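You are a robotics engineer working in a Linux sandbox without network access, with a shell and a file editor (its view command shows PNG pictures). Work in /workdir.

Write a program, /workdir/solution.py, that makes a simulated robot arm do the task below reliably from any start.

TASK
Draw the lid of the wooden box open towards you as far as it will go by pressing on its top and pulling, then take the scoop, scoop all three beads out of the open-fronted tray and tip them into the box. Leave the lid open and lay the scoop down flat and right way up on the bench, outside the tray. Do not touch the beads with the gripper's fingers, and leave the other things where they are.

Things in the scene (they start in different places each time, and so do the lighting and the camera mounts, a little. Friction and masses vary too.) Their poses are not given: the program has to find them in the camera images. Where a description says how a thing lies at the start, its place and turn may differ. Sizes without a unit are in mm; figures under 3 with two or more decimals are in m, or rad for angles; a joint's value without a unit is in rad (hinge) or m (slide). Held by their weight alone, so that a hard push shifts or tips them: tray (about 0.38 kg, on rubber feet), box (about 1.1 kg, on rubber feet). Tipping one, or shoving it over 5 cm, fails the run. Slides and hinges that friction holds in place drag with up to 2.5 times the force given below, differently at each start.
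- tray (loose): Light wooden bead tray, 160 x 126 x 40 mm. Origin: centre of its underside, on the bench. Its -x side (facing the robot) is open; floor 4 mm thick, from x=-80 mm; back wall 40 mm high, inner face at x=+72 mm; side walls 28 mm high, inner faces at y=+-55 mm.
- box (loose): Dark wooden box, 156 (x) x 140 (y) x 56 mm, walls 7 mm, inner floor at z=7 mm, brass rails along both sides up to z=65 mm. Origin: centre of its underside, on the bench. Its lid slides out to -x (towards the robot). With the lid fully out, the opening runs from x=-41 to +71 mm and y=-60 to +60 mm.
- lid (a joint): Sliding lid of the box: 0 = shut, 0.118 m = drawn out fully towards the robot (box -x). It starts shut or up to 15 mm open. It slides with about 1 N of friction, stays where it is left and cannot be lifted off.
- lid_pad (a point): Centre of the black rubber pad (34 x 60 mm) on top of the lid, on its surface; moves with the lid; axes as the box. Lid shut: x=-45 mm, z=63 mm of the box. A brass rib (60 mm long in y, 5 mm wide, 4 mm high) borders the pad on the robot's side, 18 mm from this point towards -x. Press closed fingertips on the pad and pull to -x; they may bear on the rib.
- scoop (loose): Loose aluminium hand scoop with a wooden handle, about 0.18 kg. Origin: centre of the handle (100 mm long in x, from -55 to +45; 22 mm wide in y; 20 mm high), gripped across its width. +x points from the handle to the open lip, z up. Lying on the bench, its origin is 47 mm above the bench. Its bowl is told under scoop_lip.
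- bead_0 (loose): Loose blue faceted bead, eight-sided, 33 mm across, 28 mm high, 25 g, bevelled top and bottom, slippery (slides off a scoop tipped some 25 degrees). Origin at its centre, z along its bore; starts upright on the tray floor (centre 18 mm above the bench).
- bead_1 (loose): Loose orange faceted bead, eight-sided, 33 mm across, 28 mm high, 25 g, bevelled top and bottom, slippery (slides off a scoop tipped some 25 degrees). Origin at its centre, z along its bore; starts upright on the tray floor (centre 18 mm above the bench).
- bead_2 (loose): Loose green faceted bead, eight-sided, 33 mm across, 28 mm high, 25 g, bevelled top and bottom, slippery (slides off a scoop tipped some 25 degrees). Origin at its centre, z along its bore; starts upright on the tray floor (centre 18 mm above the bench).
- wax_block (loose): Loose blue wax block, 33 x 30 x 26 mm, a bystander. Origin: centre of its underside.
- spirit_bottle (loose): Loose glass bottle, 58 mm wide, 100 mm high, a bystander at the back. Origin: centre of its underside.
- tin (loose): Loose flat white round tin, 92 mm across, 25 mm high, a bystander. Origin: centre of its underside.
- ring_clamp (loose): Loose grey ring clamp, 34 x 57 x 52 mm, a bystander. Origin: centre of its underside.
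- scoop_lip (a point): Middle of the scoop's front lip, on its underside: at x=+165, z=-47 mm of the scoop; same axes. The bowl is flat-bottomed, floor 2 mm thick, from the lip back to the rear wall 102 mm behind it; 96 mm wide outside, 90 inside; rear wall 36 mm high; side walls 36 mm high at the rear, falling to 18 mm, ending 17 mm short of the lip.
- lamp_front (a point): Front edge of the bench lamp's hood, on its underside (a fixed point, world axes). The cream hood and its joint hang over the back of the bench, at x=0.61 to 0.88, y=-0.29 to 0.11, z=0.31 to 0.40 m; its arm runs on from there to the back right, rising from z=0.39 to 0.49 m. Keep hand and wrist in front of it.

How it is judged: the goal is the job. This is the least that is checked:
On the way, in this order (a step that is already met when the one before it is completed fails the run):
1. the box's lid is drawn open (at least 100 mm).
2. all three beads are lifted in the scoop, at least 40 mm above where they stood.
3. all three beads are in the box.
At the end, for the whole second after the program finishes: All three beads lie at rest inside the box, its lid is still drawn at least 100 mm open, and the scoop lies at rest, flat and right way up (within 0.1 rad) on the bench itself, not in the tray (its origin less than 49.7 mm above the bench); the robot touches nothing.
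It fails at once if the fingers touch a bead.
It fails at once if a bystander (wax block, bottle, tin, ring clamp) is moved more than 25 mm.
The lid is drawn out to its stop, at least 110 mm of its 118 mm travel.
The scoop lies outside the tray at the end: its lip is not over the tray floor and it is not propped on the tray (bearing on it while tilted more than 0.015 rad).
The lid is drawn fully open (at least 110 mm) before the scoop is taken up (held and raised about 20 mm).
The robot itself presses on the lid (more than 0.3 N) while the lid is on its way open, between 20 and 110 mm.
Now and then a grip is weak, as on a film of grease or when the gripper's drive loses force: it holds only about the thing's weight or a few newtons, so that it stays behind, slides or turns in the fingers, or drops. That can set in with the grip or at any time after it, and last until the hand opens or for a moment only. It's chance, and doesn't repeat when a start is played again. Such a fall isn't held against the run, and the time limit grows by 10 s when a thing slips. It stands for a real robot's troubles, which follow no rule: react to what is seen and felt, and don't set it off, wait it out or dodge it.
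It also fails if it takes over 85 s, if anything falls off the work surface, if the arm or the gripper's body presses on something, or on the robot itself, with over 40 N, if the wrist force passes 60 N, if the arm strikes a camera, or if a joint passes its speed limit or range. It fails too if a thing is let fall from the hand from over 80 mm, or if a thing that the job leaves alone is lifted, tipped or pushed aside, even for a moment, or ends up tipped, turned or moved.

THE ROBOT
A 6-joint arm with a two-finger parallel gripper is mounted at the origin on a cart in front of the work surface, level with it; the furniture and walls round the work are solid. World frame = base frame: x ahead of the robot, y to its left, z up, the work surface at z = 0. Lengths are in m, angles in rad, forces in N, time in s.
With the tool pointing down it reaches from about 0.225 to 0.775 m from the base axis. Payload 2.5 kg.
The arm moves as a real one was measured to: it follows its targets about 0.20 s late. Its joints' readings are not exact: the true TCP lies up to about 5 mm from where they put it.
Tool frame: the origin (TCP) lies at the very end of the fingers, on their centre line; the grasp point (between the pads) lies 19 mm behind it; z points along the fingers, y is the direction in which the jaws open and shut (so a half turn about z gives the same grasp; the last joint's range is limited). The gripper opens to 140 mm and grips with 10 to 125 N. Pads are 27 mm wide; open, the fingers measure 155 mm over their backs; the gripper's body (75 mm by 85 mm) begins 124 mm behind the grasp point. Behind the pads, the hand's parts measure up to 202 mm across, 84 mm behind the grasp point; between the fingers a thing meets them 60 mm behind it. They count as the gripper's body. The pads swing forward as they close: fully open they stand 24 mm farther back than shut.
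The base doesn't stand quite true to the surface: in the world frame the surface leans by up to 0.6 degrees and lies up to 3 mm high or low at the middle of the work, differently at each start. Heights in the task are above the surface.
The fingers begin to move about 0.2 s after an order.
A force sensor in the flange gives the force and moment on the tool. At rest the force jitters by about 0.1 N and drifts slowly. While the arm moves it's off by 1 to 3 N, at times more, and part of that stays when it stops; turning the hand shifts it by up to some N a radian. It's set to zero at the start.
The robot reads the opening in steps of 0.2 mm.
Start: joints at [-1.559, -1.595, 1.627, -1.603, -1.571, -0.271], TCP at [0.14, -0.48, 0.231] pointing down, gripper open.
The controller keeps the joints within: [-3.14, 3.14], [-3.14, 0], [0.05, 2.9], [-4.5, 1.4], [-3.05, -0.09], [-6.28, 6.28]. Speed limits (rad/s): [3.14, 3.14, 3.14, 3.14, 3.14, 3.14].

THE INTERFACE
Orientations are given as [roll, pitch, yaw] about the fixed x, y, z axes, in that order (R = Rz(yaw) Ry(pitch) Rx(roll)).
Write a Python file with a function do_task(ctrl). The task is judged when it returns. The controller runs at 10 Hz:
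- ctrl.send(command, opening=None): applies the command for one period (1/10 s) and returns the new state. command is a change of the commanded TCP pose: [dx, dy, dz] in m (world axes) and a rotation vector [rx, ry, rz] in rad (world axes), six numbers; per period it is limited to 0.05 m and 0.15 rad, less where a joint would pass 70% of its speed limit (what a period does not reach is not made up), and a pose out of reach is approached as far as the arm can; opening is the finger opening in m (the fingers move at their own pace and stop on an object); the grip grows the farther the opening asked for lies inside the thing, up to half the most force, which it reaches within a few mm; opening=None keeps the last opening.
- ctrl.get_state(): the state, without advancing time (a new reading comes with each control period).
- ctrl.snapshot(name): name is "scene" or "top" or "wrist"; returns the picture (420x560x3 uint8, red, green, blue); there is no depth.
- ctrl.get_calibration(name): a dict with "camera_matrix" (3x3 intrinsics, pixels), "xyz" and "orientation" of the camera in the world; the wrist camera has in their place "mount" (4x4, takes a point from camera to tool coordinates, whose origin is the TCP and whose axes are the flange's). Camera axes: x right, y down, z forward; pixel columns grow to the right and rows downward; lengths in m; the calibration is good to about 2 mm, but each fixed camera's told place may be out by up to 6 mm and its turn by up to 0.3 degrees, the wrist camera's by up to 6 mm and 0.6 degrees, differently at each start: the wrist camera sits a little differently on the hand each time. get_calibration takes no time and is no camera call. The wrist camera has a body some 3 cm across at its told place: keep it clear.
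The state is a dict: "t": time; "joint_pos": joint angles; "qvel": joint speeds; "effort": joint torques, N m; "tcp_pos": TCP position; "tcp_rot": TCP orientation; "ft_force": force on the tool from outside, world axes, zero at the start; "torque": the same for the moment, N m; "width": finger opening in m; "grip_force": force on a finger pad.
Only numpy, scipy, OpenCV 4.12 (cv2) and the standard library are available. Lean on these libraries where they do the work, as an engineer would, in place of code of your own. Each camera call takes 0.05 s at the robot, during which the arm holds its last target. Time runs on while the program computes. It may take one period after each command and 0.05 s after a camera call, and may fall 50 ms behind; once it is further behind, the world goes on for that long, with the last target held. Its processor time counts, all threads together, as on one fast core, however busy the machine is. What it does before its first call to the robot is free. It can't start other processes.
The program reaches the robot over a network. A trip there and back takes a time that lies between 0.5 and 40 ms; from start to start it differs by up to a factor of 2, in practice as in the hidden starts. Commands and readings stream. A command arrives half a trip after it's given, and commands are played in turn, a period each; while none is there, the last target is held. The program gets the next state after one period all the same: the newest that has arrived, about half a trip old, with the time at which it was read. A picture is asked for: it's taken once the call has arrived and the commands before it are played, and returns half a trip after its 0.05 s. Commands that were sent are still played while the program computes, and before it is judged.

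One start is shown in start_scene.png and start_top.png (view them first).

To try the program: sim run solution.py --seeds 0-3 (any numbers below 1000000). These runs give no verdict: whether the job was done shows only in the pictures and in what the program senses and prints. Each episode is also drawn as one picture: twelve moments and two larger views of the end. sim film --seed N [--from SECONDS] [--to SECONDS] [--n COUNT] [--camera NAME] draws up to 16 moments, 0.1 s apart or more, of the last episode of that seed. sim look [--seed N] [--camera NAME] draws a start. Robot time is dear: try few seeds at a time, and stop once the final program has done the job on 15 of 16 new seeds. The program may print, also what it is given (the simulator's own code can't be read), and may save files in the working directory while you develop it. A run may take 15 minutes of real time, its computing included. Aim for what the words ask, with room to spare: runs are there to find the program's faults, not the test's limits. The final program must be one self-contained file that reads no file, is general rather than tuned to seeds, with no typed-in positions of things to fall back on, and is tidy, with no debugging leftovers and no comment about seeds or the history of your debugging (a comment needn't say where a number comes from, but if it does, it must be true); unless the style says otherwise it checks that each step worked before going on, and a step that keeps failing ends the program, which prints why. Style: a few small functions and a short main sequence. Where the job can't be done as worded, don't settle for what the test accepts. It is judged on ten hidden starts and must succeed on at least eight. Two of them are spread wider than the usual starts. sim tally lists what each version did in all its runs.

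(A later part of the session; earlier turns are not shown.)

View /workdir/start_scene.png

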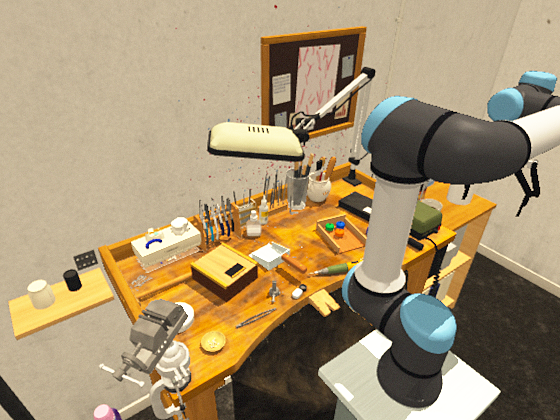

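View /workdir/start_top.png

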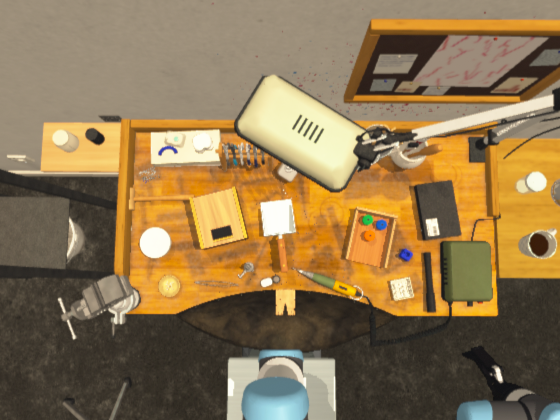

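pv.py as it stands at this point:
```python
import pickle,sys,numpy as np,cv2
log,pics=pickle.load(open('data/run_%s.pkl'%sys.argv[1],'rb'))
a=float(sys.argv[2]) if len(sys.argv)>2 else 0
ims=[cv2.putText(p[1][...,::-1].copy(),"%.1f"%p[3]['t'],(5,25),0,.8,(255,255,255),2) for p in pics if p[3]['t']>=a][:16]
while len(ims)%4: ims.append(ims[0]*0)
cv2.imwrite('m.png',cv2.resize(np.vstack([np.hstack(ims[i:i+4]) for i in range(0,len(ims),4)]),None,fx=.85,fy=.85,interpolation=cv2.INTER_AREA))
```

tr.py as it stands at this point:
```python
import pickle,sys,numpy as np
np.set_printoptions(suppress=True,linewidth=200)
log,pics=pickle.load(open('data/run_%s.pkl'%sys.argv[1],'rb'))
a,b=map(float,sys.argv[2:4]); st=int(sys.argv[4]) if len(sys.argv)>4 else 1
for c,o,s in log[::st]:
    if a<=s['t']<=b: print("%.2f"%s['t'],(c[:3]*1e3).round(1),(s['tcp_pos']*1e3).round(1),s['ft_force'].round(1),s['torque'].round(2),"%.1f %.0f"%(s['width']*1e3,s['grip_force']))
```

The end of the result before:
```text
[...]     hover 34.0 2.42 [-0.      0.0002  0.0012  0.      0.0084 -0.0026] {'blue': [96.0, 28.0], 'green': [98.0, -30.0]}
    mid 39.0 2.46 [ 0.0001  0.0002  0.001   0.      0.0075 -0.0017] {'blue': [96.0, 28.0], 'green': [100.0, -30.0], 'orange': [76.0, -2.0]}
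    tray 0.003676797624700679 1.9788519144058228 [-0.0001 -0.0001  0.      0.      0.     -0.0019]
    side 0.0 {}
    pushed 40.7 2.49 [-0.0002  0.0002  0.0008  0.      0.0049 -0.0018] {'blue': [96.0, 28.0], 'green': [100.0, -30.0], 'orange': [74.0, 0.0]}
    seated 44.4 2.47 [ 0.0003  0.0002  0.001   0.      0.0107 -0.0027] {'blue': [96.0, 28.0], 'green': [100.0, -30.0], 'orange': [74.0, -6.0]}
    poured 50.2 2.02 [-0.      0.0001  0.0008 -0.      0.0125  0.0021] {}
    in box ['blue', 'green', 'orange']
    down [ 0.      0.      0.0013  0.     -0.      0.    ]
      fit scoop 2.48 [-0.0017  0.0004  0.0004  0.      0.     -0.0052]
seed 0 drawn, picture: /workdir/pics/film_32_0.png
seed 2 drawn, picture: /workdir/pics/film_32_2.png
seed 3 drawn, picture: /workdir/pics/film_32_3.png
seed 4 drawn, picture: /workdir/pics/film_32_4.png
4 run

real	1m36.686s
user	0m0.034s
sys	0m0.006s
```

```bash
cd /workdir; python3 pv.py 391972 14; cp m.png m1.png; python3 pv.py 394874 19; python3 tr.py 391972 20.8 24.6; echo; python3 tr.py 394874 18.5 33 3; python3 - <<'E'
import pickle
log,p=pickle.load(open('data/run_394874.pkl','rb'))
for c,o,s in log[-35::2]: print(round(s['t'],1),s['joint_pos'].round(2),s['tcp_pos'].round(3),s['effort'].round(1))
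E
sim film --seed 3 --from 29.5 --to 32.6 --n 6
```

View /workdir/m1.png

View /workdir/pics/film_32_3.png

```text
20.89 [0. 0. 0.] [ 340.3 -173.2  131.5] [-0.3  1.6 -1.6] [ 0.14  0.68 -0.01] 19.8 62
20.99 [0. 0. 0.] [ 340.1 -173.4  131.5] [-0.3  1.8 -1.7] [ 0.14  0.68 -0.02] 19.8 62
21.16 [ 0.   0.  -2.7] [ 340.  -173.5  131.5] [-0.2  2.1 -1.6] [ 0.14  0.67 -0.01] 19.8 62
21.26 [ 0.   0.  -7.3] [ 340.  -173.6  130.4] [-0.6  2.5 -1. ] [ 0.14  0.65 -0.01] 19.8 62
21.36 [  0.    0.  -10.5] [ 340.1 -173.6  126.9] [-0.5  1.9 -0.2] [ 0.13  0.64 -0.  ] 19.8 62
21.46 [  0.    0.  -12.5] [ 340.1 -173.7  120.1] [-0.6  1.1 -0.4] [ 0.14  0.66 -0.01] 19.8 62
21.56 [  0.    0.  -13.1] [ 340.2 -173.8  110.4] [-0.3  1.4 -1. ] [0.14 0.67 0.  ] 19.8 62
21.66 [  0.    0.  -12.5] [ 340.2 -173.8   98.9] [-1.   1.7  0. ] [ 0.13  0.68 -0.01] 19.8 62
21.76 [  0.    0.  -10.5] [ 340.2 -173.9   86.6] [-0.1  0.8 -1.1] [ 0.14  0.69 -0.01] 19.8 62
21.86 [ 0.   0.  -7.3] [ 340.2 -173.8   74.9] [ 0.4  0.2 -1.1] [ 0.15  0.69 -0.  ] 19.8 62
21.96 [ 0.   0.  -2.7] [ 340.1 -173.7   65.1] [-0.2  0.4 -1.4] [0.15 0.7  0.  ] 19.8 62
22.06 [0. 0. 0.] [ 340.  -173.5   58.3] [ 0.7  1.  -1.7] [0.15 0.7  0.  ] 19.8 62
22.16 [0. 0. 0.] [ 340.5 -173.8   55.4] [0.8 1.4 8.4] [ 0.1  -1.04 -0.03] 19.8 63
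22.26 [0. 0. 0.] [ 341.1 -174.2   54.6] [ 2.   1.6 12.3] [ 0.19 -1.81 -0.03] 19.8 63
22.36 [0. 0. 0.] [ 341.3 -174.3   54.2] [ 2.2  1.8 13.5] [ 0.21 -2.07 -0.04] 19.8 64
22.46 [ 0.   0.  -0.6] [ 341.4 -174.4   54.1] [ 2.9  1.1 13.6] [ 0.14 -2.34 -0.07] 19.8 64
22.56 [0.  0.  2.7] [ 341.5 -174.4   54. ] [ 3.2  1.  13.7] [ 0.11 -2.52 -0.09] 19.8 64
22.66 [ 1.  -0.2 -0. ] [ 341.4 -174.3   54.4] [ 6.  -0.1  6.1] [-0.35 -2.57 -0.26] 19.8 63
22.76 [ 2.7 -0.6  0. ] [ 341.4 -174.2   54.9] [ 3.4 -0.   4.8] [-0.26 -1.48 -0.19] 19.8 63
22.86 [ 4.2 -1.   0. ] [ 342.3 -174.4   55. ] [-0.   1.3  3.1] [ 0.02 -0.14 -0.07] 19.8 63
22.96 [ 5.5 -1.3  0. ] [ 344.5 -174.7   54.8] [-1.6  2.  -1.8] [ 0.15  0.72 -0.02] 19.8 62
23.06 [ 6.5 -1.5  0. ] [ 348.3 -175.5   54.6] [-1.2  1.5 -1.3] [ 0.14  0.7  -0.02] 19.8 62
23.16 [ 7.2 -1.7  0. ] [ 353.6 -176.7   54.7] [-0.8  1.3 -0.7] [ 0.15  0.7  -0.01] 19.8 62
23.26 [ 7.7 -1.8  0. ] [ 359.7 -178.2   54.7] [-0.9  1.7 -1.9] [ 0.15  0.69 -0.02] 19.8 62
23.36 [ 8.  -1.8  0. ] [ 366.8 -179.8   54.8] [-0.6  2.5 -1.2] [ 0.14  0.68 -0.02] 19.8 62
23.46 [ 8.  -1.8  0. ] [ 374.2 -181.6   54.8] [-0.7  1.5 -0.8] [ 0.15  0.68 -0.02] 19.8 62
23.56 [ 7.7 -1.8  0. ] [ 382.  -183.4   54.8] [ 0.1  1.6 -1.3] [ 0.15  0.7  -0.02] 19.8 62
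23.66 [ 7.2 -1.7  0. ] [ 389.8 -185.2   54.8] [-0.4  1.6 -1.9] [ 0.17  0.72 -0.01] 19.8 62
23.76 [ 6.5 -1.5  0. ] [ 397.3 -186.9   54.7] [-3.5  2.8 -1.3] [ 0.38  1.59 -0.05] 19.8 62
23.86 [ 5.5 -1.3  0. ] [ 404.4 -188.5   54.6] [-1.4  1.8 -0.5] [ 0.27  1.27 -0.03] 19.8 62
23.96 [ 4.2 -1.   0. ] [ 410.8 -190.    54.6] [-2.4  1.8 -1.3] [ 0.28  1.25 -0.05] 19.8 62
24.06 [ 2.7 -0.6  0. ] [ 416.2 -191.2   54.5] [-2.1  1.8 -0.9] [ 0.28  1.24 -0.04] 19.8 62
24.16 [ 1.  -0.2  0. ] [ 420.4 -192.2   54.5] [-1.8  2.1 -1.2] [ 0.28  1.23 -0.04] 19.8 62
24.26 [0. 0. 0.] [ 423.2 -192.7   54.5] [-1.9  1.9 -1.3] [ 0.28  1.23 -0.04] 19.8 62
24.36 [0. 0. 0.] [ 424.6 -193.1   54.5] [-2.3  1.8 -1. ] [ 0.27  1.24 -0.03] 19.8 62
24.46 [0. 0. 0.] [ 425.1 -193.2   54.5] [-2.2  1.8 -0.7] [ 0.29  1.26 -0.04] 19.8 62
24.56 [0. 0. 0.] [ 425.4 -193.3   54.5] [-2.2  1.8 -0.7] [ 0.29  1.27 -0.04] 19.8 62

18.66 [ 0.1  0.4 -8.1] [489.1 -21.3  56.6] [-2.4  1.  -0.7] [-0.09  0.87  0.  ] 48.1 0
18.96 [0. 0. 0.] [489.  -20.   34.3] [-1.4  0.  -0.6] [-0.09  0.86 -0.  ] 48.1 0
19.26 [0. 0. 0.] [489.  -19.8  31.9] [-2.  -0.3 -0.3] [-0.09  0.85 -0.01] 29.8 0
19.56 [0. 0. 0.] [489.1 -19.9  31.9] [-1.4 -0.2 -0.4] [-0.1   0.76 -0.03] 20.5 37
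20.02 [ 0.  -0.  16.6] [488.8 -19.8  39.2] [-2.7  0.1 -4.5] [-0.16  1.44 -0.  ] 19.2 67
20.32 [ 0.  -0.  12.1] [489.5 -20.2  81.1] [-2.7  1.  -3.8] [-0.14  1.24  0.  ] 19.2 67
20.62 [-5.6  8.9  0.9] [488.4 -18.7 112.8] [-1.  -0.9 -3. ] [-0.21  1.16 -0.06] 19.2 67
20.92 [-12.4  19.8   2. ] [472.    7.5 118.9] [-0.8 -0.8 -1.9] [-0.24  1.16 -0.06] 19.2 67
21.22 [-13.3  21.4   2.1] [437.6  63.7 124.9] [-1.3  0.6 -2.9] [-0.18  1.13 -0.01] 19.2 67
21.52 [-8.4 13.6  1.4] [399.6 124.8 131. ] [-1.2  1.2 -2.6] [-0.1   1.08  0.02] 19.2 67
21.82 [0. 0. 0.] [375.1 163.  134.9] [-1.8 -0.  -2.1] [-0.05  1.06  0.04] 19.2 67
22.12 [0. 0. 0.] [370.4 169.8 135.6] [-1.7 -0.8 -3.3] [-0.16  1.01  0.01] 19.2 67
22.48 [ 0.   0.  -7.3] [370.2 170.2 134.5] [-2.4 -0.5 -1.8] [-0.17  0.97  0.  ] 19.2 67
22.78 [  0.    0.  -13.1] [370.5 170.3 114.5] [-1.2  0.3 -2.5] [-0.17  0.99  0.  ] 19.2 67
23.08 [ 0.   0.  -7.3] [370.5 170.2  79. ] [-2.4  0.4 -3.2] [-0.17  1.01 -0.  ] 19.2 67
23.38 [0. 0. 0.] [370.2 170.2  58.9] [-1.4 -0.7 -2.9] [-0.17  1.01 -0.01] 19.2 67
23.68 [-0.   0.  -0.6] [370.1 170.2  56.8] [-1.7 -0.2 -3. ] [-0.17  0.99 -0.  ] 19.2 67
23.98 [ 0.   0.  -0.6] [370.1 170.2  55.4] [-1.9 -0.2 -2.5] [-0.17  0.99  0.  ] 19.2 67
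24.28 [0.  0.  1.6] [370.4 170.3  54. ] [-2.8 -0.2  0.2] [-0.04  0.64  0.01] 19.2 67
24.58 [4.3 0.8 0. ] [372.  170.6  54.6] [-2.8 -0.2 -1.1] [-0.11  0.88  0.01] 19.2 67
24.88 [7.3 1.4 0. ] [384.  172.9  54.8] [-3.  -0.4 -1.5] [-0.12  0.9   0.01] 19.2 67
25.18 [8.1 1.5 0. ] [404.9 176.7  54.9] [-1.5 -0.4 -1.2] [-0.12  0.85  0.01] 19.2 67
25.48 [6.5 1.2 0. ] [428.3 181.1  54.9] [-2.4 -1.2 -0.9] [-0.09  0.81  0.01] 19.2 67
25.78 [2.7 0.5 0. ] [447.5 184.7  54.8] [-3.  -0.2 -0.2] [-0.08  0.79  0.  ] 19.2 67
26.08 [0. 0. 0.] [455.9 186.3  54.9] [-3.6 -0.1 -1.3] [-0.07  0.74  0.  ] 19.2 67
26.52 [ 0.   0.3 -0. ] [456.8 186.5  54.9] [-3.5 -0.1 -0.6] [-0.07  0.77  0.01] 19.2 67
26.82 [0.  0.3 0. ] [457.  187.4  54.9] [-2.4 -1.3 -0.9] [-0.34  0.6  -0.2 ] 19.2 67
27.12 [3.6 0.7 0. ] [458.7 188.7  54.9] [-3.2 -0.8 -0.3] [-0.11  0.78 -0.03] 19.2 67
27.42 [4.8 0.9 0. ] [468.4 190.6  54.8] [-5.1 -0.8  0.2] [-0.15  1.2  -0.  ] 19.2 67
27.72 [2.5 0.5 0. ] [481.5 193.2  54.8] [-7.  -1.8  2.3] [-0.08  1.74  0.15] 19.2 67
28.02 [0. 0. 0.] [488.6 194.4  54.8] [-6.3 -1.6  1.6] [-0.16  1.38 -0.02] 19.2 67
28.38 [-1.4 -0.3 -3.4] [488.6 194.5  52.8] [-6.9 -1.1  1.9] [-0.2   1.82  0.05] 19.2 67
28.68 [-0.2 -0.  -0.2] [485.6 193.9  45. ] [-1.8  0.4 -2.6] [-0.13  1.07  0.01] 19.2 67
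28.98 [-0.8 -0.2 -0.9] [484.  193.5  42.1] [-1.4 -0.6 -3.3] [-0.27  1.49 -0.01] 19.2 67
29.28 [-0.3 -0.1 -1. ] [482.2 193.2  39. ] [-1.8 -0.1 -3. ] [-0.32  1.76  0.01] 19.2 67
29.58 [ 0.   0.  -0.2] [480.9 192.9  36.2] [-1.5  0.3 -3.9] [-0.36  2.    0.01] 19.2 67
29.88 [-1.3 -0.2  7.6] [479.8 192.8  39.3] [-0.6 -0.6 -4.2] [-0.38  2.1  -0.  ] 19.2 67
30.18 [-0.9 -0.2  5.6] [476.7 192.2  58.8] [-1.8 -0.3 -4.2] [-0.38  2.11  0.01] 19.2 67
30.48 [1.  0.3 2. ] [474.6 191.8  73.5] [-1.7 -0.9 -5. ] [-0.39  2.18  0.  ] 19.2 67
30.78 [2.1 0.5 2.9] [477.9 192.6  80.1] [-1.5  0.1 -3.7] [-0.42  2.34  0.01] 19.2 67
31.08 [0. 0. 0.] [482.6 193.7  87.1] [-1.2 -0.3 -4.6] [-0.47  2.53  0.  ] 19.2 67
31.38 [0. 0. 0.] [483.4 194.   89.3] [-1.5 -0.1 -4.8] [-0.47  2.58  0.  ] 19.2 67
31.68 [0. 0. 0.] [483.4 194.   89.5] [-1.8 -0.2 -4.5] [-0.47  2.58  0.  ] 19.2 67
32.05 [-0.6 -9.5  0.5] [483.2 190.4  89.6] [-1.5  1.  -4.4] [-0.42  2.58  0.1 ] 19.2 67
32.35 [ -1.1 -18.3   1. ] [481.8 162.8  91. ] [-1.8  0.1 -4.2] [-0.41  2.54  0.08] 19.2 67
32.65 [ -1.3 -24.3   1.4] [479.7 109.   94.1] [-1.7 -0.3 -4.9] [-0.48  2.72 -0.07] 19.2 67
29.2 [ 0.09 -1.6   2.48 -2.98 -1.52 -0.08] [0.483 0.193 0.04 ] [ -0.1 -15.7 -17.6  -4.4   0.1   0. ]
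29.4 [ 0.08 -1.58  2.55 -3.14 -1.51 -0.08] [0.482 0.193 0.038] [  0.  -15.7 -17.6  -4.2   0.1   0. ]
29.6 [ 0.07 -1.54  2.6  -3.29 -1.5  -0.09] [0.481 0.193 0.036] [  0.4 -18.1 -17.2  -3.8   0.1   0. ]
29.8 [ 0.07 -1.52  2.62 -3.36 -1.5  -0.09] [0.48  0.193 0.037] [  0.5 -20.4 -15.1  -4.    0.2   0. ]
30.0 [ 0.07 -1.55  2.63 -3.35 -1.5  -0.09] [0.479 0.193 0.044] [  0.3 -18.1 -14.5  -4.2   0.2  -0. ]
30.2 [ 0.07 -1.6   2.64 -3.33 -1.49 -0.09] [0.477 0.192 0.059] [  0.1 -13.6 -15.5  -4.3   0.2  -0. ]
30.4 [ 0.06 -1.64  2.64 -3.31 -1.49 -0.09] [0.475 0.192 0.071] [ -0.2  -9.6 -15.3  -4.6   0.2   0. ]
30.6 [ 0.06 -1.64  2.66 -3.35 -1.49 -0.09] [0.475 0.192 0.076] [ -0.4  -8.5 -13.8  -5.1   0.2   0. ]
30.8 [ 0.05 -1.59  2.7  -3.51 -1.48 -0.09] [0.478 0.193 0.08 ] [ -0.2 -10.3 -14.2  -4.6   0.2   0. ]
31.0 [ 0.05 -1.5   2.74 -3.71 -1.46 -0.08] [0.482 0.193 0.085] [  0.6 -18.2 -12.9  -3.6   0.2  -0. ]
31.2 [ 0.04 -1.44  2.75 -3.83 -1.46 -0.08] [0.483 0.194 0.088] [  0.5 -19.1 -10.5  -3.8   0.2  -0. ]
31.4 [ 0.04 -1.43  2.76 -3.85 -1.46 -0.08] [0.483 0.194 0.089] [  0.2 -16.8  -9.5  -4.2   0.2  -0. ]
31.6 [ 0.04 -1.43  2.76 -3.86 -1.45 -0.08] [0.483 0.194 0.089] [  0.1 -16.3  -9.3  -4.3   0.2   0. ]
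31.9 [ 0.04 -1.43  2.76 -3.86 -1.45 -0.08] [0.483 0.194 0.09 ] [ -0.7 -16.9  -9.1  -4.2   0.2  -0. ]
32.0 [ 0.02 -1.44  2.76 -3.85 -1.44 -0.09] [0.483 0.19  0.09 ] [ -3.3 -18.5  -8.5  -4.    0.4  -0.2]
32.2 [-0.04 -1.49  2.78 -3.8  -1.39 -0.13] [0.482 0.175 0.09 ] [ -3.6 -17.7  -9.6  -3.9   0.5  -0.2]
32.5 [-0.17 -1.59  2.81 -3.68 -1.29 -0.22] [0.481 0.147 0.092] [ -3.  -14.7 -12.1  -3.6   0.6  -0.3]
32.6 [-0.35 -1.74  2.82 -3.48 -1.17 -0.35] [0.48  0.109 0.094] [-1.3 -8.1  9.5 -1.9  0.9 -0.3]
picture: /workdir/pics/part_0_3.png
```

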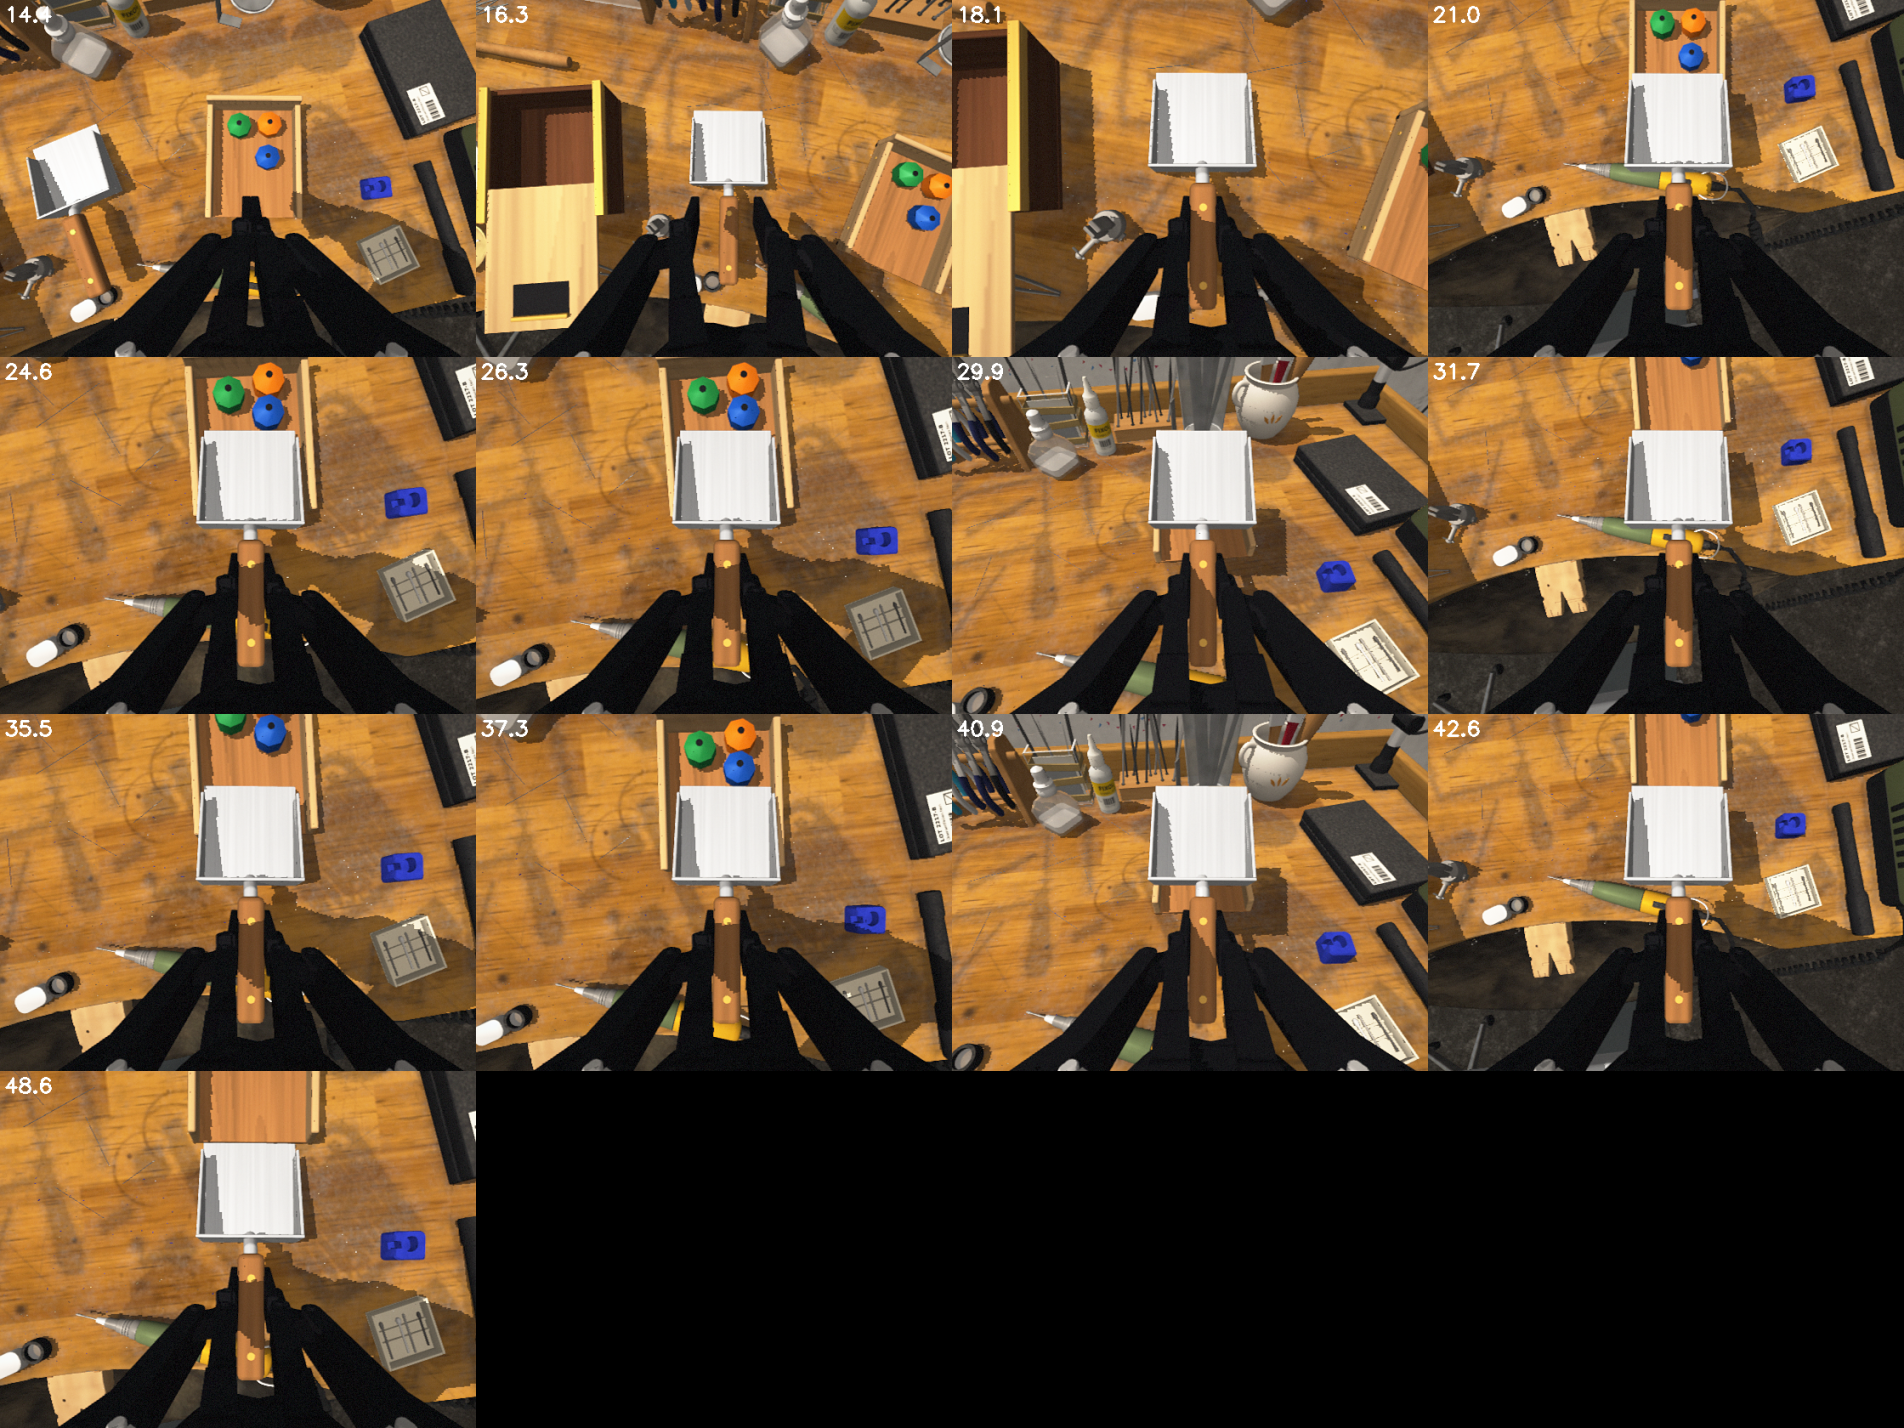

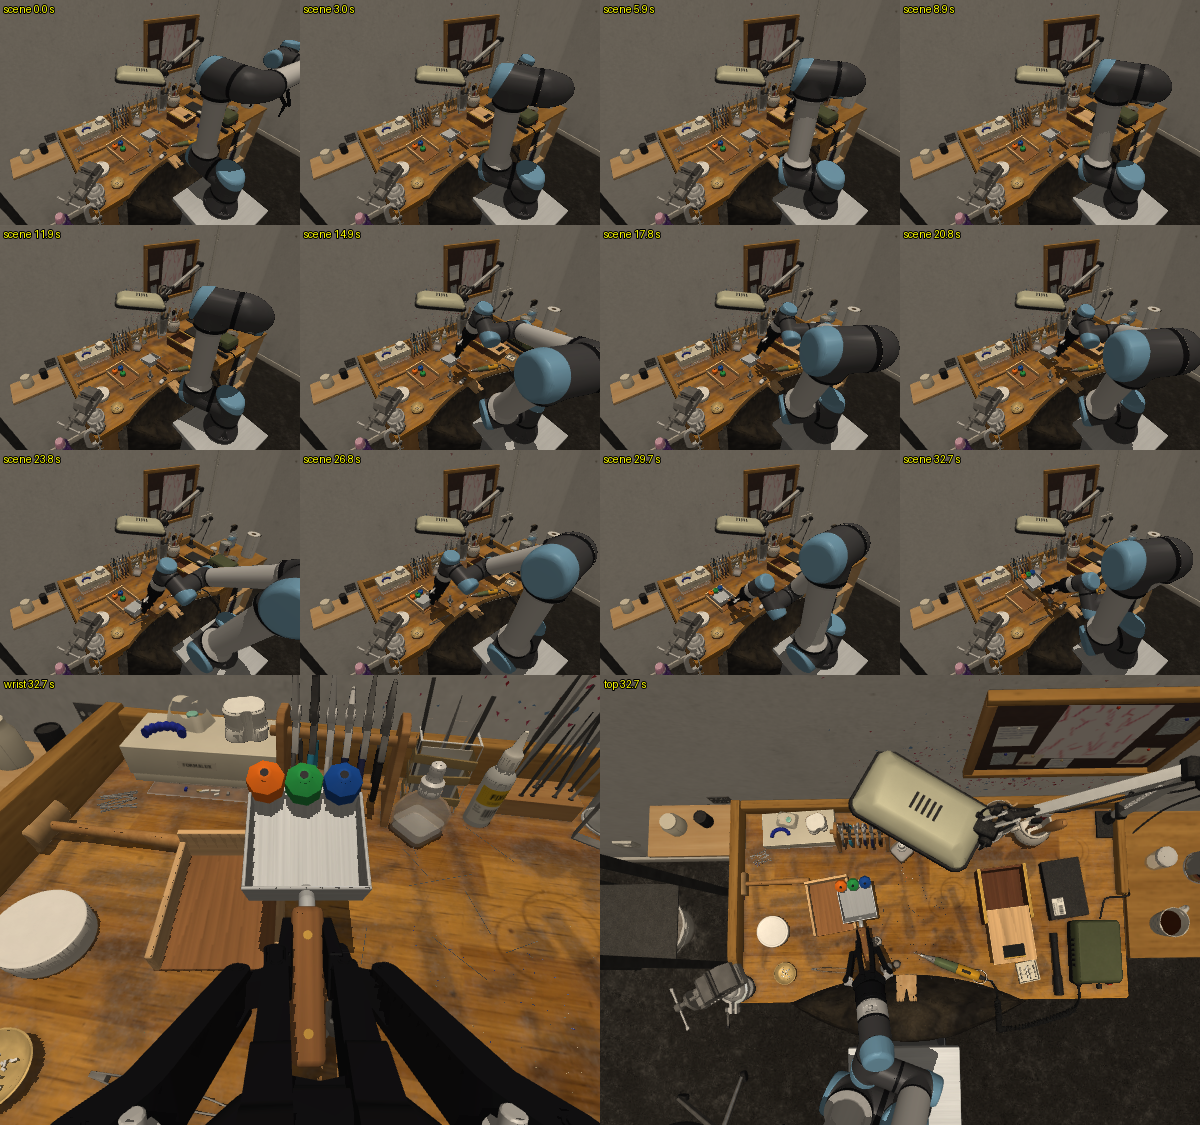

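```bash
cd /workdir; python3 - <<'E'
import pickle,cv2,numpy as np
pics=pickle.load(open('data/run_419314.pkl','rb'))[1]
ims=[p[1] for p in pics if 26<p[3]['t']<45][:6]
o=[cv2.resize(i[20:220,190:400],None,fx=1.5,fy=1.5) for i in ims]
h=[cv2.cvtColor(i,cv2.COLOR_RGB2HSV) for i in o]
g=lambda a:cv2.applyColorMap(a,cv2.COLORMAP_JET)
cv2.imwrite('m.png',np.vstack([np.hstack(o)[...,::-1],g(np.hstack([i[...,1] for i in h])),g(np.hstack([np.clip(i[...,0].astype(int)*10,0,255).astype('u1') for i in h]))]))
for i in h[2:3]: print(i[150:230:10,130:190:10,1],i[150:230:10,130:190:10,0])
E
```

View /workdir/m.png

```text
[[  9  10   9   9  10  10]
 [ 10   9   9  10  10  10]
 [ 10  10   9  10  10  10]
 [ 10  10  10   9   9  14]
 [ 11  10   9   9   9 152]
 [ 13   2 195 195  71 142]
 [140 190 190 193 192 139]
 [196 195 110  22 195 196]] [[107 108 107 107 108 108]
 [105 107 110 108 108 105]
 [108 108 110 105 108 108]
 [108 108 105 110 107 103]
 [106 108 107 107 110  67]
 [106 150  15  14  13  67]
 [ 11  14  15  15  14  16]
 [ 13  13  10 171  13  13]]
```

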